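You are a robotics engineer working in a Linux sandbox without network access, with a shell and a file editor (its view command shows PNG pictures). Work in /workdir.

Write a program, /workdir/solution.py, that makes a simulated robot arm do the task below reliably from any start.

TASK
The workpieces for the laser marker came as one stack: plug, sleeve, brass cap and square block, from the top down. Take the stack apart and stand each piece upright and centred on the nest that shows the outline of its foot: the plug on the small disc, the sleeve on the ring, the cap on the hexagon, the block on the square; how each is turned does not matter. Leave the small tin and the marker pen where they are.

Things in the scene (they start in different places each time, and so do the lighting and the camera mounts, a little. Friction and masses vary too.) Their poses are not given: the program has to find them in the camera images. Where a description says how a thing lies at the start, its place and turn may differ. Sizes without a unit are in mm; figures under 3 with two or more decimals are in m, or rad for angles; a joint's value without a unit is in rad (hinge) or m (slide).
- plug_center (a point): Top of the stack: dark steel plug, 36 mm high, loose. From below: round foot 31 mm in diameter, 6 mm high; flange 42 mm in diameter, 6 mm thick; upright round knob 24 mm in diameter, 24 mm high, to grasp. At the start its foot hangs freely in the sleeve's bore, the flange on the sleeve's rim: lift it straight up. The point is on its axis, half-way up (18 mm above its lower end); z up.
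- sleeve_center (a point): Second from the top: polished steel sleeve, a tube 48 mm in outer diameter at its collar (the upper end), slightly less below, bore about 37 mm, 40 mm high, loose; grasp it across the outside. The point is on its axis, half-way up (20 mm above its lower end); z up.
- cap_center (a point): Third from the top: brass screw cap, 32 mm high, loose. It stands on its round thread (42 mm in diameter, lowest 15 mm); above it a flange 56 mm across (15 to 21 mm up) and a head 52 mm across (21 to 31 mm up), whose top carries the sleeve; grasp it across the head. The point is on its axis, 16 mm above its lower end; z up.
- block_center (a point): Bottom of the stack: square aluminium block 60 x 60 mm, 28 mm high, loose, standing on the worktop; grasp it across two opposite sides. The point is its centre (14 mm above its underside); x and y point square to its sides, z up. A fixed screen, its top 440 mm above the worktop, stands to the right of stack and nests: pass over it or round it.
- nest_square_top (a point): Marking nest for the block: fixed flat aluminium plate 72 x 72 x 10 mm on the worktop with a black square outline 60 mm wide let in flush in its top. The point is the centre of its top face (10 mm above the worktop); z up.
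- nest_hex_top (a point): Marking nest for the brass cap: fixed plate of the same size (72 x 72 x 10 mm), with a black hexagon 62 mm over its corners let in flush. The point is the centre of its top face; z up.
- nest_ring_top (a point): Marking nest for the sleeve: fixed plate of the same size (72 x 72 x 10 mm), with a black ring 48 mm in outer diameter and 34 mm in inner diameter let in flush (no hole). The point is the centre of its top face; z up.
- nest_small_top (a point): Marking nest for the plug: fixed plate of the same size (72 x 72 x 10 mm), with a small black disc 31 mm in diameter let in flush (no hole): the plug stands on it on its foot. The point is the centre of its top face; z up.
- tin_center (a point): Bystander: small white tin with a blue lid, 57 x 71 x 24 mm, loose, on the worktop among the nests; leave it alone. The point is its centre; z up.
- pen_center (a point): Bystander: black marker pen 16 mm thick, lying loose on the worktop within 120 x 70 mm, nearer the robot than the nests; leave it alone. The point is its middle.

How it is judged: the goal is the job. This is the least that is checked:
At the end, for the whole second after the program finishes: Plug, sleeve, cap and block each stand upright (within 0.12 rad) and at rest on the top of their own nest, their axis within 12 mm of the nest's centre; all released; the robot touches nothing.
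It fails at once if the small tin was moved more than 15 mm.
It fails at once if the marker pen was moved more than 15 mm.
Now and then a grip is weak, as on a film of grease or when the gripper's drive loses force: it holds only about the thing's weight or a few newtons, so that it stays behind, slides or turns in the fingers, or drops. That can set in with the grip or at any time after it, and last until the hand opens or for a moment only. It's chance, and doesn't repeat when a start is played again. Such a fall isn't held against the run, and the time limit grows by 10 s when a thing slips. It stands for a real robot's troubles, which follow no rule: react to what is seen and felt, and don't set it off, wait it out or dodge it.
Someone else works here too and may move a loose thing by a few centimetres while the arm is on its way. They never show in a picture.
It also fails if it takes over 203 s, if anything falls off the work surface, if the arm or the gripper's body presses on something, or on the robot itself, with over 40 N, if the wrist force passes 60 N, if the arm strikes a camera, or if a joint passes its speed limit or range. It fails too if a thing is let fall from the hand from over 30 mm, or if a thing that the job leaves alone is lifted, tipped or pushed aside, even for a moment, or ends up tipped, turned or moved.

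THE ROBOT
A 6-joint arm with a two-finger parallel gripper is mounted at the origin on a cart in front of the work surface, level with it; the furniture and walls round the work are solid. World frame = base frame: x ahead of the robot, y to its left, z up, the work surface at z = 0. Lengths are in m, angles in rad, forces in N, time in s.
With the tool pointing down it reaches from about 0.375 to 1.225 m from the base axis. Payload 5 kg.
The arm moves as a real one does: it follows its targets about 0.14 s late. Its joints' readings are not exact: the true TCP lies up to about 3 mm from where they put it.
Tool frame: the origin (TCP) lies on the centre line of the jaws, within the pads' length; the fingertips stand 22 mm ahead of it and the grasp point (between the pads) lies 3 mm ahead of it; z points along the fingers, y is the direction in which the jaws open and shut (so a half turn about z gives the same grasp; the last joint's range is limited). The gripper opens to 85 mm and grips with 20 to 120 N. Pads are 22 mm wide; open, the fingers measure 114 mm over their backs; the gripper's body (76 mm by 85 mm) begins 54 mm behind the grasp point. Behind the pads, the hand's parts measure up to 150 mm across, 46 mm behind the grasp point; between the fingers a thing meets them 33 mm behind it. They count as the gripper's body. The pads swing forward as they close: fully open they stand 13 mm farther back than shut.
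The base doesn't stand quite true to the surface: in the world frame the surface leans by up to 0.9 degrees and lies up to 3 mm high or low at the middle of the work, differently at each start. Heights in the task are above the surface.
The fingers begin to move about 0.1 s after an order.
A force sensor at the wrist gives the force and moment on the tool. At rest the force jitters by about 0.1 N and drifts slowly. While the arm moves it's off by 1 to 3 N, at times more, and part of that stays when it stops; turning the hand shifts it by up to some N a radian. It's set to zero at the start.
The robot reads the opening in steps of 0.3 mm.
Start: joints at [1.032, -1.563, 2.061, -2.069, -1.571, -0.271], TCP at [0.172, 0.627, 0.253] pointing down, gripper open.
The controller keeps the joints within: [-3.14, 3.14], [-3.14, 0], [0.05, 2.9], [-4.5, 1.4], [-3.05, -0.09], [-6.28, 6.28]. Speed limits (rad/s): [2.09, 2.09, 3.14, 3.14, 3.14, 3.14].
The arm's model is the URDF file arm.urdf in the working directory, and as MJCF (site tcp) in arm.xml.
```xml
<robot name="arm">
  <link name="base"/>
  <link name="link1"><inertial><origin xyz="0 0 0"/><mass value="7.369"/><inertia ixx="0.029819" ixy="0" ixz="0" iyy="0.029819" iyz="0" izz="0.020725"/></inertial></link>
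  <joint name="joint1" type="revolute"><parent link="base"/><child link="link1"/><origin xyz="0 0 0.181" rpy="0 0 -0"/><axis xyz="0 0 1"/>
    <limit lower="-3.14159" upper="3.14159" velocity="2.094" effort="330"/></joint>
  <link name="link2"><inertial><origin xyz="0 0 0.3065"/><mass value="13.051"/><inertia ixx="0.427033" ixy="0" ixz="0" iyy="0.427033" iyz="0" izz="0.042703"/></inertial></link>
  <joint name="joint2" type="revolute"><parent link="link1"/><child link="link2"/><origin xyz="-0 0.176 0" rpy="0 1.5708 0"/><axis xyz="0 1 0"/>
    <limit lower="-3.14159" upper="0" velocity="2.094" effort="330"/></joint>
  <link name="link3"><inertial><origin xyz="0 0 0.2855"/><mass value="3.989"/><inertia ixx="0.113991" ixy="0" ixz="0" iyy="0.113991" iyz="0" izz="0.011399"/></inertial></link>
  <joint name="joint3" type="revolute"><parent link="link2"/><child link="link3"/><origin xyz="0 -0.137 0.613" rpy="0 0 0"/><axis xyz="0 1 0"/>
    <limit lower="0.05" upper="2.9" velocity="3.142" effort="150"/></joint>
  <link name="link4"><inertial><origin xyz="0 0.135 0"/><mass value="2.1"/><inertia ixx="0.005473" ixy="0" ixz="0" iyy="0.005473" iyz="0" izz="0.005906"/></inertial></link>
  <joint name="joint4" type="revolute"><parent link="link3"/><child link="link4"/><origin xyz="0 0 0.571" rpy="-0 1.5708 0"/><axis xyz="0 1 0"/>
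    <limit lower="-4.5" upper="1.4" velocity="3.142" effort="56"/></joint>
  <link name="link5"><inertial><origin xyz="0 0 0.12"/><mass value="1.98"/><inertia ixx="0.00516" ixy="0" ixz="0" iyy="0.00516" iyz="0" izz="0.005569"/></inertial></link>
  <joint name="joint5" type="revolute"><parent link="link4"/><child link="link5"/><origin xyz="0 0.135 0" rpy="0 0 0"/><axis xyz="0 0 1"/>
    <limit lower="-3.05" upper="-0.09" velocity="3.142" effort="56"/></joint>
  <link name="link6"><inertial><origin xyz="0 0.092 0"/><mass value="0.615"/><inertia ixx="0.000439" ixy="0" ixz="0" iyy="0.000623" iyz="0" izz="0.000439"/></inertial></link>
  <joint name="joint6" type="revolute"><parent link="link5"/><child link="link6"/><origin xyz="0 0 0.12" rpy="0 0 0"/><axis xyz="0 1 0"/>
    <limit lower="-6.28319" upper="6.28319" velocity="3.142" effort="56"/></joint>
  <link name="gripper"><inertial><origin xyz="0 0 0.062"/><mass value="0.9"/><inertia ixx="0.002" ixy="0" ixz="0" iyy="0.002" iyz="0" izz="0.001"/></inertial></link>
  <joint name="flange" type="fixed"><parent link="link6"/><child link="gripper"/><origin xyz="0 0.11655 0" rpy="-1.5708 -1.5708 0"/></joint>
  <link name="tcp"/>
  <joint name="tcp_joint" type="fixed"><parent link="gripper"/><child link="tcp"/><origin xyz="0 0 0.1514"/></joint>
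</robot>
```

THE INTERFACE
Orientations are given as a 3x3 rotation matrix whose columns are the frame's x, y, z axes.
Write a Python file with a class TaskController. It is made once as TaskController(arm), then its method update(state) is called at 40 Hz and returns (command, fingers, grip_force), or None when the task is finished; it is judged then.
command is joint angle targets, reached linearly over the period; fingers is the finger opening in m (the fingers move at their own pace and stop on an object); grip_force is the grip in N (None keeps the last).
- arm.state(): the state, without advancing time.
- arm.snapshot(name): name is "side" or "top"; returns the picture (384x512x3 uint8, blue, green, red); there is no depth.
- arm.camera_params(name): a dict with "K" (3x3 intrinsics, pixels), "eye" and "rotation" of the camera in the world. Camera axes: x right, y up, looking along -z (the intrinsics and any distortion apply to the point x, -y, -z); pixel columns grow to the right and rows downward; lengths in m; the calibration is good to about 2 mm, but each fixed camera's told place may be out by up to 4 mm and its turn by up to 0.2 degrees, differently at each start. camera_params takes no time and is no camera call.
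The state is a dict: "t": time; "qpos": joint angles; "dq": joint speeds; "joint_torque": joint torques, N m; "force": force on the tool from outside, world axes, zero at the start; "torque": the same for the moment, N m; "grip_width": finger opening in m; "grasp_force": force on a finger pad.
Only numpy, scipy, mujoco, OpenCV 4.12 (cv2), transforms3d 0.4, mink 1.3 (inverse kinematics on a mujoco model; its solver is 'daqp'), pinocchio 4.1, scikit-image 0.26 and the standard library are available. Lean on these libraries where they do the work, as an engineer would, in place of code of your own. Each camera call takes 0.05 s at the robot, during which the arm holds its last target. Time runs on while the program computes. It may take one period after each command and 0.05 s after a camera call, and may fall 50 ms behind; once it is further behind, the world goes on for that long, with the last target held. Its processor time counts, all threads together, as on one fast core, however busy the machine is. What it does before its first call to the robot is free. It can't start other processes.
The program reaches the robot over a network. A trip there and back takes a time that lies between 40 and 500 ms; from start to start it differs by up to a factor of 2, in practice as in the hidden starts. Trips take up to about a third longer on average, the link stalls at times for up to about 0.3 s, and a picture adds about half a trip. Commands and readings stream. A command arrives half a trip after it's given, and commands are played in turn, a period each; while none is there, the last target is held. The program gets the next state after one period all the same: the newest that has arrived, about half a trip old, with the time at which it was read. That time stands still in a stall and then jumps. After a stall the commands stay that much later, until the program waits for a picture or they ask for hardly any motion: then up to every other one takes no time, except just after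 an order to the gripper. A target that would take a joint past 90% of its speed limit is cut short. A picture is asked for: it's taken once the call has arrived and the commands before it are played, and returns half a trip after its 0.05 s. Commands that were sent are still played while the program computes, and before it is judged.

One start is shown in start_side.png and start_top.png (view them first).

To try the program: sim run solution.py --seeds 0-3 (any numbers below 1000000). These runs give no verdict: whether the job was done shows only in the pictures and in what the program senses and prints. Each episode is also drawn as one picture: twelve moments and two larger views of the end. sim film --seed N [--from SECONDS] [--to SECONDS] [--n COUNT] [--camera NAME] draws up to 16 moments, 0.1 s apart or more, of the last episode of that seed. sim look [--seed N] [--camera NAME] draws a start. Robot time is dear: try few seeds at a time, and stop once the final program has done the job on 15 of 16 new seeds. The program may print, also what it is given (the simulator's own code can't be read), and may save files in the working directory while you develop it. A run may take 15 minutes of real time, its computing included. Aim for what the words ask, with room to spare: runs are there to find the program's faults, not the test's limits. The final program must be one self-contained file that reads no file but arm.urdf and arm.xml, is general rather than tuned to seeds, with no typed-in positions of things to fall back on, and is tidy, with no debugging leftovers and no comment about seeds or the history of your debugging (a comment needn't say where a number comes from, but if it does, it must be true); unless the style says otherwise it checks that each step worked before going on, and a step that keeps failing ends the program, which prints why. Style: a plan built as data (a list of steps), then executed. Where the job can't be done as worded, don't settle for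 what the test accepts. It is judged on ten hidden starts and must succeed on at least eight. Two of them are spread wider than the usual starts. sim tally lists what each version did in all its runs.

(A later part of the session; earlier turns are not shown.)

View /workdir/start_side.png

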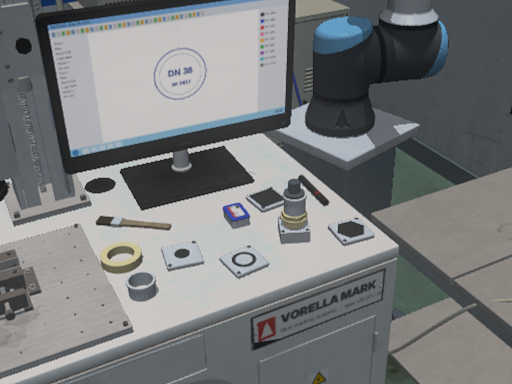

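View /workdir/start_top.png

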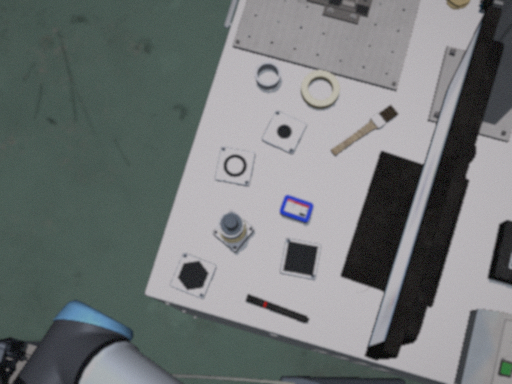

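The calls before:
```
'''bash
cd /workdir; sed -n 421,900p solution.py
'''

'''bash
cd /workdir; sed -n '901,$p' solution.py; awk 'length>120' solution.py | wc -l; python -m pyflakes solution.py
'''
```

```text
        layers = np.dstack([np.sqrt(self.tone), 2 * cv2.GaussianBlur(self.warmth, (0, 0), 0.5)])
        dx, dy = (cv2.Scharr(layers, cv2.CV_32F, *order) / 32 for order in ((1, 0), (0, 1)))
        xx, yy, xy = ((a * b).sum(axis=2) / 3 for a, b in ((dx, dx), (dy, dy), (dx, dy)))
        energy = xx + yy
        scale = np.sqrt(energy * (cv2.dilate(energy, np.ones((3, 3))) + 0.02 ** 2)) + 1e-5
        self.edges = np.dstack([xx - yy, 2 * xy]) / scale[..., None]

    def sample(self, layer, points):
        """A map's values at world points given as rows x columns x 3."""
        pixels = self.camera.project(points).astype(np.float32)
        return cv2.remap(layer, pixels, None, cv2.INTER_LINEAR)


class Template:
    """What one camera should see of a thing near the pose it has in the arranged scene."""

    def __init__(self, scene, view, name, pose):
        self.view = view
        self.colour = view.colours[PIECES[name].colour if name in PIECES else "black"]
        eye = view.camera.eye
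        points, tangents, skin = model_of(name, pose.inverse().apply(eye))
        seen = scene.visible(eye, pose.apply(points))
        self.share_seen = seen.mean()
        self.points, self.tangents = points[seen], tangents[seen]
        self.skin = skin[scene.visible(eye, pose.apply(skin))]

    def match(self, pose, offsets):
        """Summed edge and colour agreement with the pose shifted by each offset."""
        edge, colour = np.zeros((2, len(offsets)))
        if len(self.points):
            points, project = pose.apply(self.points), self.view.camera.project
            step = project(points + self.tangents @ pose.R.T * MM) - project(points)
            doubled = 2 * np.arctan2(step[:, 0], -step[:, 1])
            field = self.view.sample(self.view.edges, points + offsets[:, None])
            edge = field[..., 0] @ np.cos(doubled) + field[..., 1] @ np.sin(doubled)
        if len(self.skin):
            colour = self.view.sample(self.colour, pose.apply(self.skin) + offsets[:, None]).sum(axis=1)
        return edge, colour


class Matcher:
    """Fits the pose of one thing to one or more views."""

    def __init__(self, scene, views, name, pose):
        self.name = name
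        self.templates = [Template(scene, view, name, pose) for view in views]
        self.edge_count = max(1, sum(len(t.points) for t in self.templates))
        self.skin_count = max(1, sum(len(t.skin) for t in self.templates))

    def scores(self, pose, offsets=np.zeros((1, 3))):
        """Near 1 where every edge is found and the colour is right."""
        edge, colour = np.sum([t.match(pose, offsets) for t in self.templates], axis=0)
        return edge / self.edge_count - 0.5 * (1 - colour / self.skin_count)

    def search(self, pose, offsets):
        scores = self.scores(pose, offsets)
        return pose.shifted(offsets[scores.argmax()]), scores.max()

    def refine(self, pose, freedoms):
        """Climb to the best pose nearby; freedoms index x, y, z and the turns about them."""
        middle = pose.apply(PIECES[self.name].height / 2 * UP) if self.name in PIECES else pose.p

        def moved(values):
            change = np.zeros(6)
            change[list(freedoms)] = values
            turn = rotation(change[3:] * 0.04)
            return Pose(middle + change[:3] * MM + turn @ (pose.p - middle), turn @ pose.R)

        count = len(freedoms)
        result = minimize(lambda values: -self.scores(moved(values))[0], np.zeros(count), method="Nelder-Mead",
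                          options=dict(initial_simplex=np.vstack([np.zeros(count), 1.5 * np.eye(count)]),
                                       xatol=0.1, fatol=0.002))
        return moved(result.x), -result.fun


# ---------------------------------------------------------------- finding things

SLIDE, SLIDE_AND_TURN, TUMBLE = (0, 1), (0, 1, 5), (0, 1, 2, 3, 4)
MAP_STEP = 2 * MM
PROPPED_PENALTY = 0.04         # a fit that leans on something has more freedom, so it must be this much better
SURE, PLAUSIBLE, LEAST_SCORE = 0.42, 0.25, 0.16   # a fit is taken: anywhere, where expected, if none is better


def work_map(scene, height):
    """World points of a level map of the ground in front of the robot, and which are in reach."""
    xy = np.stack(np.meshgrid(np.arange(0.2, REACH[1], MAP_STEP), np.arange(-0.3, 0.7, MAP_STEP), indexing="ij"), -1)
    radius = np.linalg.norm(xy, axis=2)
    return scene.on_table(xy, height), (radius > REACH[0]) & (radius < REACH[1])


def find_screen(top):
    """A box round the screen.  Its upper edge is the longest line with the bright display on its left."""
    best = None
    lines = cv2.createLineSegmentDetector().detect(cv2.cvtColor(top.image, cv2.COLOR_BGR2GRAY))[0]
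    for line in lines.reshape(-1, 2, 2):
        near, far = sorted(top.camera.unproject(line, SCREEN_HEIGHT - BEZEL), key=lambda point: point[0])
        length = np.linalg.norm(far - near)
        left = np.cross(UP, far - near) / length
        points = np.linspace(near, far, 20)
        sides = np.median(top.sample(top.grey, np.stack([points + 0.005 * left, points - 0.008 * left])), axis=1)
        if sides[0] > 0.6 and sides[1] < 0.4 and (best is None or length > best[0]):
            best = length, near, left
    if best is None or best[0] < 0.2:
        raise StepFailed("the screen was not found")
    _, near, left = best
    frame = Pose(near, np.c_[np.cross(left, UP), left, UP])
    half = np.array([0.45, 0.05, SCREEN_HEIGHT / 2])
    return Pose(frame.apply([half[0] - 0.03, -half[1], BEZEL - half[2]]), frame.R), half


def outline_candidates(scene, top, name):
    """The few poses at which a black outline on a bright plate correlates best with the top picture."""
    points, in_reach = work_map(scene, NEST_HEIGHT)
    darkness = 1 - top.sample(top.grey, points)
    corners, radius, inner = OUTLINES[name]
    half = round(NEST_HALF / MAP_STEP)
    angles, maps = np.arange(0, 2 * np.pi / corners - 1e-6, np.pi / 24), []
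    for angle in angles:
        fine = np.zeros((4 * (2 * half + 1),) * 2, np.float32)
        for shade, size in [(1, radius)] + [(0, inner)] * bool(inner):
            outline = (polygon(corners, size, 0) @ yaw(angle).T)[:, 1::-1] * 4 / MAP_STEP + (len(fine) - 1) / 2
            cv2.fillConvexPoly(fine, np.round(outline).astype(np.int32), shade)
        shape = cv2.GaussianBlur(fine, (0, 0), 4)[2::4, 2::4]
        contrast = cv2.matchTemplate(darkness, shape, cv2.TM_CCOEFF) / (shape.size * shape.var())
        maps.append(cv2.matchTemplate(darkness, shape, cv2.TM_CCOEFF_NORMED) * (contrast > 0.15))
    maps = np.pad(maps, ((0, 0), (half, half), (half, half))) * in_reach
    peaks = peak_local_max(maps.max(axis=0), min_distance=10, threshold_abs=0.4, num_peaks=5)
    return [(Pose(points[row, column], yaw(angles[maps[:, row, column].argmax()])), maps[:, row, column].max())
            for row, column in peaks]


def find_nests(scene, top, q):
    """For each outline, the candidate that also has its edges and a plate round it."""
    scene.arrange(q, FULL_OPEN, **dict.fromkeys(PIECES))
    nests = {}
    for name in OUTLINES:
        fits = []
        for pose, likeness in outline_candidates(scene, top, name):
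            pose, outline_score = Matcher(scene, [top], name, pose).refine(pose, SLIDE)
            plate = Matcher(scene, [top], "plate", pose)
            plate_score, angle = max((plate.scores(Pose(pose.p, yaw(angle)))[0], angle)
                                     for angle in np.arange(60) * np.pi / 60)
            fits.append(((likeness + outline_score + plate_score) / 3, pose, angle))
        score, nests[name], scene.plates[name] = max(fits, key=lambda fit: fit[0], default=(0, None, 0))
        if score < SURE:
            raise StepFailed(f"the nest with the {name} was not found")
    if any(np.linalg.norm(a.p - b.p) < 2 * NEST_HALF for a, b in itertools.combinations(nests.values(), 2)):
        raise StepFailed("the nests could not be told apart")
    return nests


def stack_at(scene, xy, angle=0.0):
    feet = np.cumsum([0] + [piece.seat for piece in PIECES.values()])
    return {name: Pose(scene.on_table(xy, foot), yaw(angle)) for name, foot in zip(PIECES, feet)}


def find_stack(scene, views, q):
    """Rough poses of the pieces in the whole stack: a dark plug above a brass cap."""
    top, side = views
    points, in_reach = work_map(scene, 0)
    foot = {name: scene.height_of(pose.p) for name, pose in stack_at(scene, np.zeros(2)).items()}
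    plug = top.sample(cv2.blur(top.colours["dark"], (9, 9)), points + (foot["plug"] + 0.012) * UP)
    cap = side.sample(cv2.blur(side.colours["brass"], (17, 17)), points + (foot["cap"] + 0.005) * UP)
    places = points[in_reach & (plug > 0.5) & (cap > 0.25)][:20000]
    if not len(places):
        raise StepFailed("the stack was not found")
    for _ in range(2):
        poses = stack_at(scene, places[0])
        scene.arrange(q, FULL_OPEN, **poses)
        scores = sum(Matcher(scene, views, name, poses[name]).scores(poses[name], places - places[0])
                     for name in PIECES if name != "block")
        places = places[np.argsort(-scores)[:500]]
    return stack_at(scene, places[0])


def sight_nests(scene, views, q):
    """For each nest and each camera that sees it well, the pixel of its centre."""
    scene.arrange(q, FULL_OPEN)
    sightings = []
    for index, view in enumerate(views):
        matchers = {name: Matcher(scene, [view], name, pose) for name, pose in scene.nests.items()}
        matchers = {name: m for name, m in matchers.items() if index == 0 or m.templates[0].share_seen > 0.6}
        offsets = grid(0.03, 1.5 * MM)   # a camera's error shifts all nests alike
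        shift = offsets[np.argmax(sum(m.scores(scene.nests[name], offsets) for name, m in matchers.items()))]
        for name, matcher in matchers.items():
            found, score = matcher.refine(scene.nests[name].shifted(shift),
                                          SLIDE_AND_TURN if OUTLINES[name][0] < 8 else SLIDE)
            if index == 0 or score > SURE:
                sightings.append((name, index, view.camera.project(found.p)))
    return sightings


def adjust(scene, told, sightings, touches):
    """Make cameras, nests and worktop agree with all that was seen and touched; gives the cameras."""
    names = list(scene.nests)
    middle = np.mean([pose.p[:2] for pose in scene.nests.values()], axis=0)
    spread = np.r_[np.tile([2 * MM] * 3 + [0.0017] * 3, 2), 0.008, 0.008, 2.5 * MM]

    def unpack(values):
        errors = values[:15] * spread
        scene.plane = np.r_[errors[12:14], errors[14] - errors[12:14] @ middle]
        cameras = [camera.corrected(errors[6 * i:6 * i + 6]) for i, camera in enumerate(told)]
        return cameras, dict(zip(names, scene.on_table(values[15:].reshape(-1, 2), NEST_HEIGHT)))

    def residuals(values):
        cameras, centres = unpack(values)
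        return np.concatenate([values[:15], [(scene.height_of(p) - NEST_HEIGHT) / (0.3 * MM) for p in touches],
                               *[(cameras[i].project(centres[n]) - pixel) / 0.25 for n, i, pixel in sightings]])

    start = np.r_[np.zeros(15), np.ravel([pose.p[:2] for pose in scene.nests.values()])]
    cameras, centres = unpack(least_squares(residuals, start, x_scale="jac").x)
    scene.nests = {name: Pose(centres[name], pose.R) for name, pose in scene.nests.items()}
    return cameras


def track_stack(scene, views, q, names):
    """Move the pieces that still stand on each other to where they fit best together; gives the score."""
    scene.arrange(q, FULL_OPEN)
    offsets = grid(0.09, 2 * MM)
    scores = np.mean([Matcher(scene, views, name, scene.pieces[name]).scores(scene.pieces[name], offsets)
                      for name in names if name != "block"], axis=0)
    for name in names:
        scene.pieces[name] = scene.pieces[name].shifted(offsets[scores.argmax()])
    return scores.max()


def track(scene, views, q, name, reach):
    """Fit an upright piece near where it last stood."""
    pose = scene.pieces[name]
    places = pose.p + grid(reach, 2.5 * MM)
    places = scene.on_table(places, scene.support(name, places))
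    guesses = []
    for angle in np.arange(6) * np.pi / 12 if name == "block" else [0]:
        turned = Pose(pose.p, yaw(angle))
        scene.arrange(q, FULL_OPEN, **{name: turned})
        matcher = Matcher(scene, views, name, turned)
        guess, _ = matcher.search(turned, places - pose.p)
        guesses.append(matcher.refine(guess, SLIDE_AND_TURN if name == "block" else SLIDE))
    return max(guesses, key=lambda guess: guess[1])


def attitudes(name):
    """The orientations in which a dropped piece may rest: standing, leaning on an edge or lying."""
    piece = PIECES[name]
    turns = np.arange(6) * np.pi / 12 if name == "block" else [0]
    leaning = ((0.22,), 6) if name == "block" else ((0.25, 0.55), 10)
    standing = (0, np.pi) if name == "cap" else (0,)
    for kind, (tilts, count) in dict(standing=(standing, 1), leaning=leaning, lying=(piece.lying, 20)).items():
        for tilt, heading, turn in itertools.product(tilts, np.arange(count) * 2 * np.pi / count, turns):
            yield kind, rotation(yaw(heading) @ [0, tilt, 0]) @ yaw(turn)


def search(scene, views, before, q, name, last):
    """Fit a piece in any attitude, wherever the top picture has changed and near its last pose."""
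    piece, top = PIECES[name], views[0]
    points, in_reach = (layer[::2, ::2] for layer in work_map(scene, 0.02))
    changed = top.sample(np.abs(top.tone - before.tone).max(axis=2), points) > 0.15
    likely = (cv2.blur(changed.astype(np.float32), (9, 9)) > 0.25) & in_reach
    likely |= np.linalg.norm(points[..., :2] - last.p[:2], axis=2) < 0.03
    count, labels = cv2.connectedComponents(likely.astype(np.uint8))
    regions = sorted((points[labels == label] for label in range(1, count)), key=len)[-4:]
    guesses = []
    for places, (kind, turn) in itertools.product(regions, attitudes(name)):
        height = piece.middle_height(np.arccos(np.clip(turn[2, 2], -1, 1)))
        middles = scene.on_table(places, scene.support(name, places) + height)
        pose = Pose(middles.mean(axis=0) - turn[:, 2] * piece.height / 2, turn)
        scene.arrange(q, FULL_OPEN, **{**dict.fromkeys(PIECES), name: pose})
        guesses.append((kind, *Matcher(scene, views, name, pose).search(pose, middles - middles.mean(axis=0))))
    guesses.sort(key=lambda guess: -guess[2])
    fits = [(last, -1)]
    least_lean = 0.7 * NEST_HEIGHT / (2 * piece.tiers[0][0])   # with one edge on a nest it leans more
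    for wanted, count, propped in (("standing", 4, False), ("lying", 16, False), ("leaning", 6, True), ("lying", 4, True)):
        for pose in [pose for kind, pose, _ in guesses if kind == wanted][:count]:
            turning = name == "block" or (wanted == "lying" and not propped)
            for _ in range(2):
                scene.arrange(q, FULL_OPEN, **{name: pose})
                pose, score = Matcher(scene, views, name, pose).refine(pose, (TUMBLE if propped else SLIDE) + (5,) * turning)
            scene.arrange(q, FULL_OPEN, **{name: pose})
            if scene.can_rest(name, propped) and not (propped and pose.tilt < least_lean):
                fits.append((pose, score - PROPPED_PENALTY * propped))
    return max(fits, key=lambda fit: fit[1])


def locate_pieces(scene, views, before, q, lost):
    """Update the poses of all pieces; the lost ones may be anywhere and lie anyhow."""
    last, stack = dict(scene.pieces), scene.stack(without=lost)
    scene.pieces.update({name: last[name].shifted(-UP) for name in lost})
    try:
        covered = stack[:-1] if len(stack) > 1 and track_stack(scene, views, q, stack) > PLAUSIBLE else []
        if covered:
            scene.pieces["block"], _ = track(scene, views, q, "block", 5 * MM)
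        for name in sorted((name for name in PIECES if name not in covered), key=lambda name: name in lost):
            expected = scene.pieces[name] = last[name] if name in lost else scene.pieces[name]
            pose, score = track(scene, views, q, name, 0.06)
            stayed = np.linalg.norm(pose.p - expected.p) < 8 * MM and score > PLAUSIBLE
            if name in lost or expected.tilt > 0.1 or not (stayed or score > SURE):
                pose, score = max((pose, score), search(scene, views, before, q, name, expected), key=lambda fit: fit[1])
            if score < LEAST_SCORE:
                raise StepFailed(f"the {name} was not found")
            scene.pieces[name] = pose
    except StepFailed:
        scene.pieces = last
        raise
    if covered and len(scene.stack()) == len(covered):
        locate_pieces(scene, views, before, q, ())   # the top piece has come off, so another is on top now


def has_moved(scene, before, now, name):
    """Whether a piece, with those it stands on, is no longer where an earlier picture showed it."""
    offsets = grid(0.06, 1.5 * MM)
    near = np.linalg.norm(offsets, axis=1) < 8 * MM
    group = {other: pose for other, pose in scene.pieces.items()
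             if np.linalg.norm((pose.p - scene.pieces[name].p)[:2]) < 0.02}
    was, scores = (np.mean([Matcher(scene, [view], other, pose).scores(pose, shifts) for other, pose in group.items()], axis=0)
                   for view, shifts in ((before, offsets[near]), (now, offsets)))
    here, elsewhere = scores[near].max(), scores[~near].max()
    return elsewhere > here + 0.04 or here < 0.3 * was.max()


def find_clutter(scene, top):
    """Boxes round the coloured or black things on the worktop that are no nest or piece."""
    points, _ = work_map(scene, TIN_HEIGHT - 5 * MM)
    warmth, grey = (top.sample(layer, points) for layer in (top.warmth, top.grey))
    known = np.zeros(top.grey.shape, np.uint8)
    hulls = [pose.apply(polygon(16, 0.048, 0)) for pose in scene.nests.values()]
    for name, pose in scene.pieces.items():
        radius = PIECES[name].radius * (np.sqrt(2) if name == "block" else 1) + 5 * MM
        hulls.append(pose.apply(np.vstack([polygon(16, radius, z) for z in (0, PIECES[name].height)])))
    for hull in hulls:
        cv2.fillConvexPoly(known, cv2.convexHull(top.camera.project(hull).round().astype(np.int32)), 1)
    unknown = top.sample(known, points) == 0
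    boxes = []
    # Shadows can be as dark as the pen is in haze, so mere dimness counts only in the pen's shape.
    for mask, only_pens in ((warmth < -0.45, False), (((warmth > 0.14) | (grey < 0.25)) & unknown, False),
                            ((grey < 0.42) & unknown, True)):
        mask = cv2.morphologyEx(mask.astype(np.uint8), cv2.MORPH_CLOSE, np.ones((5, 5)))
        count, labels, stats, _ = cv2.connectedComponentsWithStats(mask)
        for label in range(1, count):
            if 60 < stats[label, cv2.CC_STAT_AREA] < 2500:
                centre, size, angle = cv2.minAreaRect((points[labels == label][:, :2] / MM).astype(np.float32))
                pen_like = min(size) < 26 and max(size) > 80
                height = PEN_HEIGHT if pen_like else TIN_HEIGHT
                if pen_like or not only_pens:
                    pose = Pose(scene.on_table(np.multiply(centre, MM), height / 2), yaw(np.radians(angle)))
                    boxes.append((pose, np.r_[np.multiply(size, MM / 2) + 2 * MM, height / 2]))
    return boxes


# ---------------------------------------------------------------- planning

PADS = ["pad_left", "pad_right"]
HAND = ["body", "knuckles", "finger_left", "finger_right"]
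ARM = ["upper_arm", "forearm", "wrist1", "wrist2", "wrist3"]
TRAVEL_HEIGHT = 0.19    # of the TCP, with the hand empty
HOVER = 0.022           # of the fingertips above a piece, for the last look
WIDE, NARROW = 0.026, 0.015   # how much wider than a piece the jaws open: as a rule, and in a tight spot
TOUCH_START = 0.014     # of the fingertips above the nest that is touched
LEAST_ROOM, ENOUGH_ROOM = 0.4, 0.8   # shares of the wanted clearances
INVERTED = 2.6          # tilt beyond which a piece stands on its head
HEADINGS = np.arange(16) * np.pi / 8
LEANS = (0, 0.15, 0.28, 0.4, 0.52, 0.65, 0.8, 0.95, 1.1)   # of the tool; near the screen the wrist must lean away
RIGHTING_LEANS = (0.8, 0.65, 0.95, 0.52, 1.1, 1.2)


@dataclass(frozen=True)
class Grasp:
    tool: Pose         # in the piece's frame
    width: float
    slack: float = WIDE

    @property
    def opening(self):
        return min(FULL_OPEN, self.width + self.slack)

    @property
    def release(self):
        return self.width + NARROW


@dataclass(frozen=True)
class Transfer:
    """One way of moving a piece."""
    grasp: Grasp
    source: Pose
    goal: Pose
    hover: float       # height of the last look above the grasp
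    approach: list     # joint paths
    carry: list
    drop: float        # from the end of the carry down to the goal


def grasp_at(height, width, lean):
    """The pads cross the piece's axis at a height; the tool leans about the jaws' axis, the wrist towards +x."""
    turn = rotation([0, lean, 0]) @ np.diag([1.0, -1.0, -1.0])
    return Grasp(Pose(height * UP + (past_axis(width) - tip_ahead(width)) * turn[:, 2], turn), width)


def past_axis(width):
    return min(9 * MM, 0.2 * width)


def top_grasp(piece, lean):
    """A grasp on the upper part, with which the piece can be stood down."""
    height = piece.grip_floor + PAD_HALF * np.sin(lean) + past_axis(piece.grip_width) * np.cos(lean)
    return grasp_at(height, piece.grip_width, lean)


def waist_grasp(piece, lean):
    """A grasp on the widest part of a lying piece, from either end."""
    radius, bottom, top = max(piece.tiers)
    return grasp_at(np.clip((bottom + top) / 2, 0.012, piece.height - 0.012), 2 * radius, lean)


def foot_grasp(piece, lean):
    """A grasp on the foot of a piece that stands on its head."""
    grasp = top_grasp(replace(piece, grip_width=2 * piece.tiers[0][0]), lean)
    return Grasp(piece.flip @ grasp.tool, grasp.width)


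def toppled(heading, tilt):
    """The orientation of a round piece whose top points along the heading, with its y axis level."""
    return yaw(heading) @ rotation([0, tilt, 0])


def lowest_tip(tool):
    """The lower corner of the shut fingertips."""
    return min(tool.apply([[x, 0, TIP_AHEAD] for x in (-PAD_HALF, PAD_HALF)]), key=lambda point: point[2])


def grip_depth(piece):
    """How far a piece can slide down before it leaves the fingers."""
    return piece.height - piece.grip_floor


class Planner:
    def __init__(self, scene, kinematics, home):
        self.scene = scene
        self.kinematics = kinematics
        self.home = home

    def room(self, q, width, name=None, pose=None, carried=False):
        """The tightest clearance as a share of the wanted one, up to 1."""
        self.scene.arrange(q, width, **({name: pose} if pose else {}))
        others = [other for other in PIECES if other != name]
        rules = [(ARM + HAND + PADS, ["screen"], 0.02),
                 (ARM, ["table", "clutter", *PIECES], 0.025),
                 (HAND + PADS, ["clutter"], 0.012),
                 (HAND + PADS, others, 0.008),
                 (HAND, ["table", "nests"], 0.008),
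                 (HAND + PADS + ["wrist2", "wrist3"], ["shoulder", "shoulder_drive", "upper_arm"], 0.025),
                 (HAND + PADS, ["forearm"], 0.02)]
        if name:
            rules += [(PADS, ["table", "nests"], 0.003), (["body", "knuckles"], [name], 0.003)]
        if carried:
            rules += [([name], ["clutter", "screen"], 0.008), ([name], others + ["nests"], 0.003)]
        return min(self.scene.distance(these, those, wanted) / wanted for these, those, wanted in rules)

    def line(self, q, *poses):
        """A joint path from q along straight lines through the poses, or None."""
        path, start = [q], self.kinematics.forward(q)
        for end in poses:
            count = int(np.ceil(max(np.linalg.norm(end.p - start.p) / 0.02, start.angle_to(end) / 0.15, 1)))
            for share in np.arange(1, count + 1) / count:
                q = self.kinematics.inverse(start.towards(end, share), q)
                if q is None or np.abs(q - path[-1]).max() > 0.5:
                    return None
                path.append(q)
            start = end
        return path

    def vertical(self, q, rise):
        path = self.line(q, self.kinematics.forward(q).shifted(rise * UP))
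        if path is None:
            raise StepFailed("the arm cannot move straight up or down here")
        return path

    def handy(self, pose):
        """The pose or its half turn, whichever is nearer to how the hand is at home."""
        same = pose.R[:, 1] @ self.kinematics.forward(self.home).R[:, 1] >= 0
        return pose if same else Pose(pose.p, pose.R @ yaw(np.pi))
```

```text

    def room_at(self, pose, width, name=None, piece_pose=None):
        """The room with the tool at a pose; none if the arm cannot take it from above."""
        start = self.home.copy()
        start[0] = np.arctan2(pose.p[1], pose.p[0]) - 0.35
        q = self.kinematics.inverse(self.handy(pose), start) if pose.R[2, 2] < -0.3 else None
        return 0 if q is None else self.room(q, width, name, piece_pose)

    def ranked(self, name, grasp, poses, releasing=False):
        """(room, index) of those of the piece's poses at which the grasp is possible."""
        width = grasp.release if releasing else grasp.opening
        rooms = [self.room_at(pose @ grasp.tool, width, name, pose) for pose in poses]
        return [(room, index) for index, room in enumerate(rooms) if room >= LEAST_ROOM]

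    def high(self, pose):
        return pose.shifted(max(0, TRAVEL_HEIGHT - pose.p[2]) * UP)

    def approach(self, q, pose, width, name=None):
        """A joint path over everything and down to the pose, with the room it keeps."""
        here = self.kinematics.forward(q)
        for extra in (0, 0.08):
            corners = [self.high(end).shifted(extra * UP) for end in (here, pose)]
            path = self.line(q, *rounded([here, *corners, pose]))
            if path is not None:
                clear = path[3:] or path   # it may start out touching a nest
                room = min(self.room(point, width, name) for point in clear)
                if room >= LEAST_ROOM:
                    return path, room
        return None, 0

    def retreat(self, q, width):
        """Joint paths straight up and then home."""
        rise = max(0, TRAVEL_HEIGHT - self.kinematics.forward(q).p[2])
        for extra in (0, 0.05, 0.12):
            up = self.vertical(q, rise + extra)
            back = np.linspace(up[-1], self.home, 25)
            if min(self.room(point, width) for point in back) >= LEAST_ROOM:
                return up, back
        raise StepFailed("there is no free way out of the cameras' view")

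    def routes(self, name, start, end):
        """Ways for a piece through the air, best first: low, short and not over anything it could fall on."""
        scene = self.scene
        span = (end.p - start.p) * [1, 1, 0]
        across = np.cross(UP, span) / max(np.linalg.norm(span), 0.05)
        things = [pose for pose, _ in scene.clutter] + [pose for other, pose in scene.pieces.items() if other != name]
        things = np.array([pose.p[:2] for pose in things if np.linalg.norm(pose.p[:2] - start.p[:2]) > 0.03] + [[0, 0]])
        shares = np.linspace(0, 1, 13)
        turns = [start.towards(end, share).R for share in shares]
        routes = []
        for bulge, rise in itertools.product((0, 0.04, -0.04, 0.08, -0.08, 0.12, -0.12), (0, 0.025, 0.06, 0.11)):
            level = end.p[2] + grip_depth(PIECES[name]) + 5 * MM + rise
            points = start.p + np.outer(shares, span) + np.outer(np.sin(np.pi * shares) * bulge, across)
            gone = np.r_[0, np.cumsum(np.linalg.norm(np.diff(points, axis=0), axis=1))]
            if level < start.p[2] and start.tilt < 0.1:
                points[:, 2] += (level - start.p[2]) * np.clip((gone - 0.06) / 0.08, 0, 1)
            else:
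                points[:, 2] = max(level, start.p[2] + rise)
            nearness = np.clip(0.085 - np.linalg.norm(points[:, None, :2] - things, axis=2).min(axis=1), 0, None)
            outside = np.clip(-scene.inside_work(points), 0, None)
            cost = (gone[-1] + 0.05) * np.mean(0.05 + points[:, 2] + 6 * nearness + 2 * outside)
            routes.append((cost, [Pose(*pose) for pose in zip(points, turns)]))
        return [route for _, route in sorted(routes, key=lambda route: route[0])]

    def carry(self, q, name, grasp, goal):
        """A joint path for the lifted piece to above its goal, with the room it keeps even if the piece sags."""
        in_hand, best = grasp.tool.inverse(), (None, LEAST_ROOM)
        for route in self.routes(name, self.kinematics.forward(q) @ in_hand, goal):
            path, room = [q], 1
            for pose in route:
                part = self.line(path[-1], pose @ grasp.tool)
                sagged = pose.shifted(-grip_depth(PIECES[name]) * UP)
                room = min(room, self.room(part[-1], grasp.width, name, sagged, carried=True)) if part else 0
                if room <= best[1]:
                    break
                path += part[1:]
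            else:
                best = path, room
            if best[1] >= ENOUGH_ROOM:
                break
        return best if best[0] else (None, 0)

    def lift_of(self, name):
        """A lift that frees the piece even if it slides to the fingertips meanwhile."""
        piece = PIECES[name]
        if self.scene.pieces[name].tilt > 0.1:
            return 0.04
        sunk = piece.tiers[0][2] if name == "plug" else 0
        return grip_depth(piece) + sunk + 5 * MM

    def sources(self, name, rolls=(0,)):
        """The piece's pose, turned about its axis in every way in which the jaws can take it."""
        pose = self.scene.pieces[name]
        if name == "block":
            turns = [pose.R @ yaw(angle) for angle in HEADINGS[::4]]
        elif 0.1 < pose.tilt < INVERTED:
            level = toppled(np.arctan2(pose.R[1, 2], pose.R[0, 2]), pose.tilt)
            turns = [level @ yaw(roll + half) for roll in rolls for half in (0, np.pi)]
        else:
            turns = [yaw(angle) @ pose.R for angle in HEADINGS]
        return [Pose(pose.p, turn) for turn in turns]

    def to_nest(self, q, name, side_eye, avoid):
        """A transfer that stands the piece on its nest, or None."""
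        piece, nest = PIECES[name], self.scene.nests[PIECES[name].nest]
        self.scene.arrange(q, FULL_OPEN, **{name: nest})
        if self.scene.distance([name], [other for other in PIECES if other != name] + ["clutter"], MM) < MM:
            raise StepFailed("something is in the way on its nest")
        leans = RIGHTING_LEANS if self.scene.pieces[name].tilt > 0.9 else LEANS
        grasps = [replace(top_grasp(piece, lean), slack=slack) for slack in (WIDE, NARROW) for lean in leans]
        return self.choose(q, name, grasps, self.sources(name),
                           [Pose(nest.p, nest.R @ yaw(angle)) for angle in HEADINGS], side_eye, avoid)

    def to_open_ground(self, q, name, side_eye, avoid):
        """A transfer that lays a toppled piece where and how it can be stood up from, or None."""
        piece, scene, tilt = PIECES[name], self.scene, self.scene.pieces[name].tilt
        centres = np.array([pose.p for pose in scene.nests.values()])
        spots = centres.mean(axis=0) + grid(0.25, 0.015)
        spots = spots[(scene.inside_work(spots) > 0)
                      & (np.linalg.norm(spots[:, None, :2] - centres[:, :2], axis=2).min(axis=1) > 0.075)]
        spots = np.vstack([scene.on_table(spots), centres])
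        things = [pose.p for pose, _ in scene.clutter] + [pose.p for other, pose in scene.pieces.items() if other != name]
        openness = np.linalg.norm(spots[:, None, :2] - np.array(things)[:, :2], axis=2).min(axis=1)
        from_screen = scene.screen[0].inverse().apply(spots)[:, 1]
        rest = min(piece.lying, key=lambda lying: abs(lying - tilt))
        inverted = tilt > INVERTED
        tilt = rest if inverted else tilt
        righting, goals, used = top_grasp(piece, 1.1), [], []
        for index in np.argsort(-np.minimum(openness, 0.12) - 0.3 * from_screen):
            if len(used) < 5 and openness[index] > 0.07 and all(np.linalg.norm(spots[index] - s) > 0.05 for s in used):
                used.append(spots[index])
                poses = [Pose(spots[index] + piece.middle_height(tilt) * UP - turn[:, 2] * piece.height / 2, turn)
                         for turn in (toppled(heading, tilt) @ yaw(np.pi) for heading in HEADINGS[::2])]
                settled = [Pose(pose.p, toppled(heading, rest) @ yaw(np.pi)) for pose, heading in zip(poses, HEADINGS[::2])]
                goals += [poses[i] for room, i in self.ranked(name, righting, settled) if room >= ENOUGH_ROOM]
        if inverted:
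            return self.choose(q, name, [foot_grasp(piece, lean) for lean in RIGHTING_LEANS], self.sources(name),
                               goals, side_eye, avoid)
        grasps = [waist_grasp(piece, tilt + lean) for lean in (0, 0.3, -0.3, 0.55, -0.55, 0.8)]
        for roll in (0, 0.3, -0.3):
            transfer = self.choose(q, name, grasps, self.sources(name, (roll,))[1:],
                                   [Pose(goal.p, goal.R @ yaw(roll)) for goal in goals], side_eye, avoid)
            if transfer:
                return transfer
        return None

    def choose(self, q, name, grasps, sources, goals, side_eye, avoid):
        """The transfer with the first grasp that has enough room, or else the roomiest, or None.

        Among equals it turns the hand least and lets the side camera see between the fingers.
        """
        sight = (side_eye - sources[0].p) / np.linalg.norm(side_eye - sources[0].p)
        best = None, LEAST_ROOM
        for grasp in grasps:
            picks, places = ([end @ grasp.tool for end in ends] for ends in (sources, goals))
            at_pick = self.ranked(name, grasp, sources)
            at_pick = [(room, i) for room, i in at_pick
                       if all(abs(picks[i].R[:, 1] @ jaws) < 0.9 for jaws in avoid)] or at_pick
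            at_place = self.ranked(name, grasp, goals, releasing=True) if at_pick else []
            pairs = [(min(a, b) - 0.03 * picks[i].angle_to(places[j]) - 0.08 * abs(picks[i].R[:, 1] @ sight),
                      min(a, b), i, j) for a, i in at_pick for b, j in at_place if min(a, b) > best[1]]
            for _, room, i, j in sorted(pairs, reverse=True)[:3]:
                if room > best[1]:
                    transfer, path_room = self.connect(q, name, grasp, sources[i], goals[j])
                    if min(room, path_room) > best[1]:
                        best = transfer, min(room, path_room)
                if best[1] >= ENOUGH_ROOM:
                    return best[0]
        return best[0]

    def connect(self, q, name, grasp, source, goal):
        """The transfer from the source to the goal, with the room its paths keep."""
        pick = self.handy(source @ grasp.tool)
        grasp = replace(grasp, tool=source.inverse() @ pick)
        hover = HOVER + (grip_depth(PIECES[name]) if source.tilt < 0.1 else 0.04)
        approach, room = self.approach(q, pick.shifted(hover * UP), grasp.opening, name)
        lifted = approach and self.kinematics.inverse(pick.shifted(self.lift_of(name) * UP), approach[-1])
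        if lifted is None:
            return None, 0
        carry, carry_room = self.carry(lifted, name, grasp, goal)
        place = goal @ grasp.tool
        down = carry and self.line(carry[-1], place)
        if down is None:
            return None, 0
        room = min(room, carry_room, *(self.room(point, grasp.release, name, goal) for point in down))
        drop = self.kinematics.forward(carry[-1]).p[2] - place.p[2]
        return Transfer(grasp, source, goal, hover, approach, carry, drop), room

    def touch(self, q):
        """A path that brings the shut fingertips just above a nest at a safe distance from the stack."""
        stack = self.scene.pieces["block"].p
        nests = sorted(self.scene.nests.values(), key=lambda pose: abs(np.linalg.norm(pose.p - stack) - 0.2))
        for lean, nest, angle in itertools.product(LEANS[:5], nests, HEADINGS):
            pose = Pose(nest.p, yaw(angle) @ rotation([0, lean, 0]) @ np.diag([1.0, -1.0, -1.0]))
            pose = pose.shifted(nest.p - lowest_tip(pose))
            if self.room_at(pose, 0.03) >= ENOUGH_ROOM:
                path, room = self.approach(q, self.handy(pose.shifted(TOUCH_START * UP)), 0)
                if room >= ENOUGH_ROOM:
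                    return path
        raise StepFailed("no nest can be touched to feel the worktop's height")


def rounded(poses, radius=0.05):
    """The waypoints after the first, with their corners cut by short curves."""
    poses = [pose for index, pose in enumerate(poses)
             if index == 0 or np.linalg.norm(pose.p - poses[index - 1].p) > 1e-6 or index == len(poses) - 1]
    result = []
    for before, corner, after in zip(poses, poses[1:], poses[2:]):
        a, b = (corner.towards(other, min(0.45, radius / max(np.linalg.norm(other.p - corner.p), MM)))
                for other in (before, after))
        result += [a.towards(corner, share).towards(corner.towards(b, share), share) for share in np.linspace(0, 1, 5)]
    return result + [poses[-1]]


# ---------------------------------------------------------------- doing the job

@dataclass(frozen=True)
class Step:
    action: str
    arguments: tuple = ()
    tries: int = 3


PLAN = [
    Step("find_work"),
    Step("feel_worktop"),
    Step("put_on_nest", ("plug",), tries=8),
    Step("put_on_nest", ("sleeve",), tries=8),
    Step("put_on_nest", ("cap",), tries=8),
    Step("put_on_nest", ("block",), tries=8),
    Step("check_all"),
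]
FREE, LOADED, CAREFUL = (0.55, 1.5), (0.25, 0.7), (0.05, 0.25)   # top speed and acceleration
CENTRED, ACCEPTABLE = 5 * MM, 8 * MM   # a piece further off is set again: early on, and in any case
HURRY = 120.0                          # s, after which an acceptable piece is left as it is
TOUCH_FORCE, BUMP_FORCE = 4.0, 12.0
FEEL_SPEED, FEEL_LEAD = 0.004, (0.8 * MM, 1.4 * MM)


class TaskController:
    def __init__(self, arm):
        self.arm = arm
        self.kinematics = Kinematics()
        self.scene = Scene()
        self.state = arm.state()
        self.home = np.array(self.state["qpos"])
        self.planner = Planner(self.scene, self.kinematics, self.home)
        self.q, self.fingers, self.grip_force = self.home, FULL_OPEN, 20.0
        self.told = [Camera(*(np.array(params[key]) for key in ("K", "eye", "rotation")))
                     for params in map(arm.camera_params, ("top", "side"))]
        self.cameras = self.told
        self.views = None          # the last pictures in which every piece was found
        self.sightings = []
        self.lost = set()          # pieces that may be anywhere and lie anyhow
        self.looked = False        # whether the arm has stayed at home since the last survey
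        self.bumped = []           # jaw directions in which the fingers met something
        self.doubted = None        # where a piece seemed not to be; if both cameras then find it there, it is
        self.last_set = None       # name and jaw-crossing directions of the piece just set down
        self.offset_variance = np.eye(2) * (3 * MM) ** 2
        self.program = self.run()

    def update(self, state):
        self.state = state
        if next(self.program, "done") == "done":
            return None
        return self.q, self.fingers, self.grip_force

    def run(self):
        for step in PLAN:
            label = " ".join((step.action, *step.arguments))
            for _ in range(step.tries):
                try:
                    yield from getattr(self, step.action)(*step.arguments)
                    break
                except StepFailed as failure:
                    print(f"{self.state['t']:.1f} s, {label}: {failure}")
            else:
                print(f"Stopped: {label} failed {step.tries} times.")
                return
        print(f"Done after {self.state['t']:.1f} s.")

    # ---- steps

    def find_work(self):
        scene = self.scene
        views = yield from self.pictures(0, 1)
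        scene.nests = find_nests(scene, views[0], self.q)
        scene.pieces = find_stack(scene, views, self.q)
        self.sightings = sight_nests(scene, views, self.q)
        self.calibrate(views, [])
        self.interpret(views)

    def feel_worktop(self):
        """Touch a nest with the fingertips: the cameras give heights only to a few mm."""
        yield from self.survey()
        path = self.planner.touch(self.q)
        self.fingers, self.looked = 0.0, False
        yield from self.follow(path, FREE)
        yield from self.settle()
        touched = yield from self.feel_down(TOUCH_START - 7 * MM, 0.019)
        if touched is None:
            raise StepFailed("the fingertips did not meet the nest")
        self.calibrate(self.views, [lowest_tip(touched)])
        self.interpret(self.views)
        self.looked = True

    def put_on_nest(self, name):
        yield from self.survey()
        if self.error_of(name) > self.tolerance():
            query = self.q, name, self.cameras[1].eye, self.bumped
            transfer = self.planner.to_nest(*query)
            if transfer is None and self.scene.pieces[name].tilt > 0.9:
                transfer = self.planner.to_open_ground(*query)
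            self.looked = False
            if transfer is None:
                raise StepFailed("there is no free way to take it to its nest")
            yield from self.move_piece(name, transfer)
            yield from self.survey()
        error = self.error_of(name)
        if error > self.tolerance():
            raise StepFailed("it is not upright yet" if np.isinf(error) else f"it is {error / MM:.0f} mm off centre")
        print(f"{self.state['t']:.1f} s: the {name} is seen {error / MM:.1f} mm from its nest's centre.")

    def check_all(self):
        yield from self.survey()
        for name in PIECES:
            if self.error_of(name) > ACCEPTABLE:
                yield from self.put_on_nest(name)
        if any(self.error_of(name) > ACCEPTABLE for name in PIECES):
            raise StepFailed("a piece has left its place")

    # ---- handling a piece

    def move_piece(self, name, transfer):
        piece, planner, grasp = PIECES[name], self.planner, transfer.grasp
        fell = name not in self.scene.stack()
        pick, place = transfer.source @ grasp.tool, transfer.goal @ grasp.tool
        self.fingers, self.grip_force = grasp.opening, piece.grip_force
        yield from self.follow(transfer.approach, FREE)
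        yield from self.check_unmoved(name, grasp.opening)
        rest = self.state["force"]

        def no_bump():
            if np.linalg.norm(self.state["force"] - rest) > BUMP_FORCE:
                self.q = np.array(self.state["qpos"])
                self.bumped.append(pick.R[:, 1])
                raise StepFailed("the fingers met something on the way down")

        def holding():
            if self.state["grip_width"] < grasp.width - 8 * MM:
                raise StepFailed("it has slipped out of the fingers")

        self.lost.add(name)
        yield from self.follow(planner.vertical(self.q, -transfer.hover), CAREFUL, no_bump)
        yield from self.settle(no_bump)
        yield from self.move_fingers(grasp.width - 0.012)
        width = self.state["grip_width"]
        if abs(width - grasp.width) > 7 * MM:
            yield from self.move_fingers(grasp.opening)
            raise StepFailed(f"the fingers closed to {width / MM:.0f} mm, which is not its width")
        if name == "sleeve" and fell and transfer.goal.tilt < 0.1 and width < COLLAR_READING:
            yield from self.move_fingers(grasp.opening)
            yield from self.follow(planner.vertical(self.q, transfer.hover), LOADED)
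            self.scene.pieces[name], self.looked = transfer.source @ piece.flip, True
            raise StepFailed("the fingers feel its foot where its collar seemed to be")
        yield from self.follow(planner.vertical(self.q, planner.lift_of(name)), CAREFUL, holding)
        yield from self.settle(holding)
        yield from self.follow(transfer.carry, LOADED, holding)
        last = grip_depth(piece) + MM
        yield from self.follow(planner.vertical(self.q, last - transfer.drop), LOADED, holding)
        yield from self.settle(holding)
        landed = yield from self.feel_down(last - MM, 7 * MM, holding)
        yield from self.move_fingers(grasp.release)
        if landed is None:
            raise StepFailed("no ground was felt under it")
        self.lost.discard(name)
        self.bumped = []
        self.scene.pieces[name] = transfer.goal
        if transfer.source.tilt < 0.1:
            self.last_set = name, [np.cross(UP, pose.R[:, 1])[:2] for pose in (pick, place)]

    def check_unmoved(self, name, opening):
        """With the hand above the piece, make sure that the side camera still finds it there."""
        view, = yield from self.pictures(1)
        self.scene.arrange(self.q, opening)
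        place = self.scene.pieces[name].p
        confirmed = self.doubted is not None and np.linalg.norm(place - self.doubted) < 3 * MM
        if has_moved(self.scene, self.views[1], view, name) and not confirmed:
            self.doubted = place
            raise StepFailed("it seems to have been moved")

    def tolerance(self):
        return CENTRED if self.state["t"] < HURRY else ACCEPTABLE

    def error_of(self, name):
        """How far a piece stands from its nest's centre; infinite unless it stands upright."""
        pose = self.scene.pieces[name]
        return np.linalg.norm(pose.p - self.scene.nests[PIECES[name].nest].p) if pose.tilt < 0.1 else np.inf

    # ---- looking

    def pictures(self, *indices):
        yield from self.wait(0.25)
        views = [View(self.cameras[i], self.arm.snapshot(("top", "side")[i])) for i in indices]
        yield
        return views

    def calibrate(self, views, touches):
        self.cameras = adjust(self.scene, self.told, self.sightings, touches)
        for view, camera in zip(views, self.cameras):
            view.camera = camera
        self.scene.screen = find_screen(views[0])
        self.scene.pieces = find_stack(self.scene, views, self.home)

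    def survey(self):
        """Take the arm out of the pictures and find every piece again."""
        if self.looked:
            return
        if np.abs(self.q - self.home).max() > 0.01:
            for path in self.planner.retreat(self.q, self.fingers):
                yield from self.follow(path, FREE)
        self.interpret((yield from self.pictures(0, 1)))
        self.learn_offset()

    def interpret(self, views):
        scene = self.scene
        locate_pieces(scene, views, (self.views or views)[0], self.home, self.lost)
        scene.clutter = find_clutter(scene, views[0])
        scene.rebuild()
        self.views, self.lost, self.looked = views, set(), True

    def learn_offset(self):
        """Correct the offset between cameras and arm by where the last piece is seen to stand.

        The jaws centre a piece in one direction only; across it, the piece keeps the offset it was taken with.
        """
        if self.last_set is None:
            return
        (name, (at_pick, at_place)), self.last_set = self.last_set, None
        if self.error_of(name) > 0.012:
            return
        error = (self.scene.pieces[name].p - self.scene.nests[PIECES[name].nest].p)[:2]
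        effect, variance = np.outer(at_place, at_pick) - np.eye(2), self.offset_variance
        gain = variance @ effect.T @ np.linalg.inv(effect @ variance @ effect.T + np.eye(2) * (1.2 * MM) ** 2)
        self.offset_variance = variance - gain @ effect @ variance
        offset = np.r_[gain @ error, 0]
        self.scene.shift(offset)
        self.cameras = [camera.corrected(np.r_[offset, 0, 0, 0]) for camera in self.cameras]
        for view, camera in zip(self.views, self.cameras):
            view.camera = camera

    # ---- moving

    def wait(self, seconds, watch=lambda: None):
        for _ in range(round(seconds / PERIOD)):
            yield
            watch()

    def settle(self, watch=lambda: None):
        """Wait until the readings show the arm at rest at its target."""
        for _ in range(round(2 / PERIOD)):
            yield
            watch()
            if np.abs(self.state["qpos"] - self.q).max() < 0.001 and np.abs(self.state["dq"]).max() < 0.006:
                return

    def follow(self, path, pace, watch=lambda: None):
        """Run along a joint path from rest to rest."""
        path = np.array(path)
        points = np.array([self.kinematics.forward(q).p for q in path])
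        steps = np.maximum(np.linalg.norm(np.diff(points, axis=0), axis=1),
                           (np.abs(np.diff(path, axis=0)) * [0.36, 0.36, 0.25, 0.25, 0.25, 0.25]).max(axis=1))
        keep = np.r_[True, steps > 1e-5]
        if keep.sum() < 2:
            return
        gone = np.r_[0, np.cumsum(steps)][keep]
        curve = CubicSpline(gone / gone[-1], path[keep])
        speed, acceleration = pace
        count = int(max(np.pi / 2 * gone[-1] / speed, np.pi * np.sqrt(gone[-1] / 2 / acceleration)) / PERIOD) + 1
        for tick in range(1, count + 1):
            self.q = curve((1 - np.cos(np.pi * tick / count)) / 2)
            yield
            watch()

    def feel_down(self, expected, beyond, watch=lambda: None):
        """Go down until something pushes back; gives the tool's pose there, or None.

        Contact is stiff and readings are late, so the force is bounded by how far the target may lead
        the readings: a little on the way, and less still from the depth at which contact is expected.
        """
        reach = expected + beyond
        path = self.planner.vertical(self.q, -reach)
        curve = CubicSpline(np.linspace(0, reach, len(path)), path)
        start, depth = self.kinematics.forward(self.q).p[2], 0.0
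        forces = [self.state["force"][2]]
        for _ in range(round(30 / PERIOD)):
            reached = start - self.kinematics.forward(self.state["qpos"]).p[2]
            if reached > reach - 0.1 * MM:
                break
            lead = np.clip(expected - reached, *FEEL_LEAD)
            depth = max(depth, min(reach, depth + FEEL_SPEED * PERIOD, reached + lead))
            self.q = curve(depth)
            yield
            watch()
            forces.append(self.state["force"][2])
            if forces[-1] > min(np.median(forces[-60:]) + TOUCH_FORCE, forces[0] + BUMP_FORCE):
                self.q = np.array(self.state["qpos"])
                touched = self.kinematics.forward(self.q)
                yield from self.wait(0.2)
                return touched
        return None

    def move_fingers(self, width):
        """Open or close gently, and wait until the readings show the fingers at rest."""
        start = self.state["grip_width"]
        for self.fingers in np.linspace(start, width, int(abs(width - start) / (0.05 * PERIOD)) + 2):
            yield
        readings = {}
        for _ in range(round(2.5 / PERIOD)):
            yield
            readings[self.state["t"]] = self.state["grip_width"]
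            recent = list(readings.values())[-7:]
            arrived = abs(recent[-1] - width) < 1.5 * MM or (width < start and self.state["grasp_force"] > 0.5)
            if arrived and len(recent) == 7 and np.ptp(recent) < 0.4 * MM:
                return
8
```

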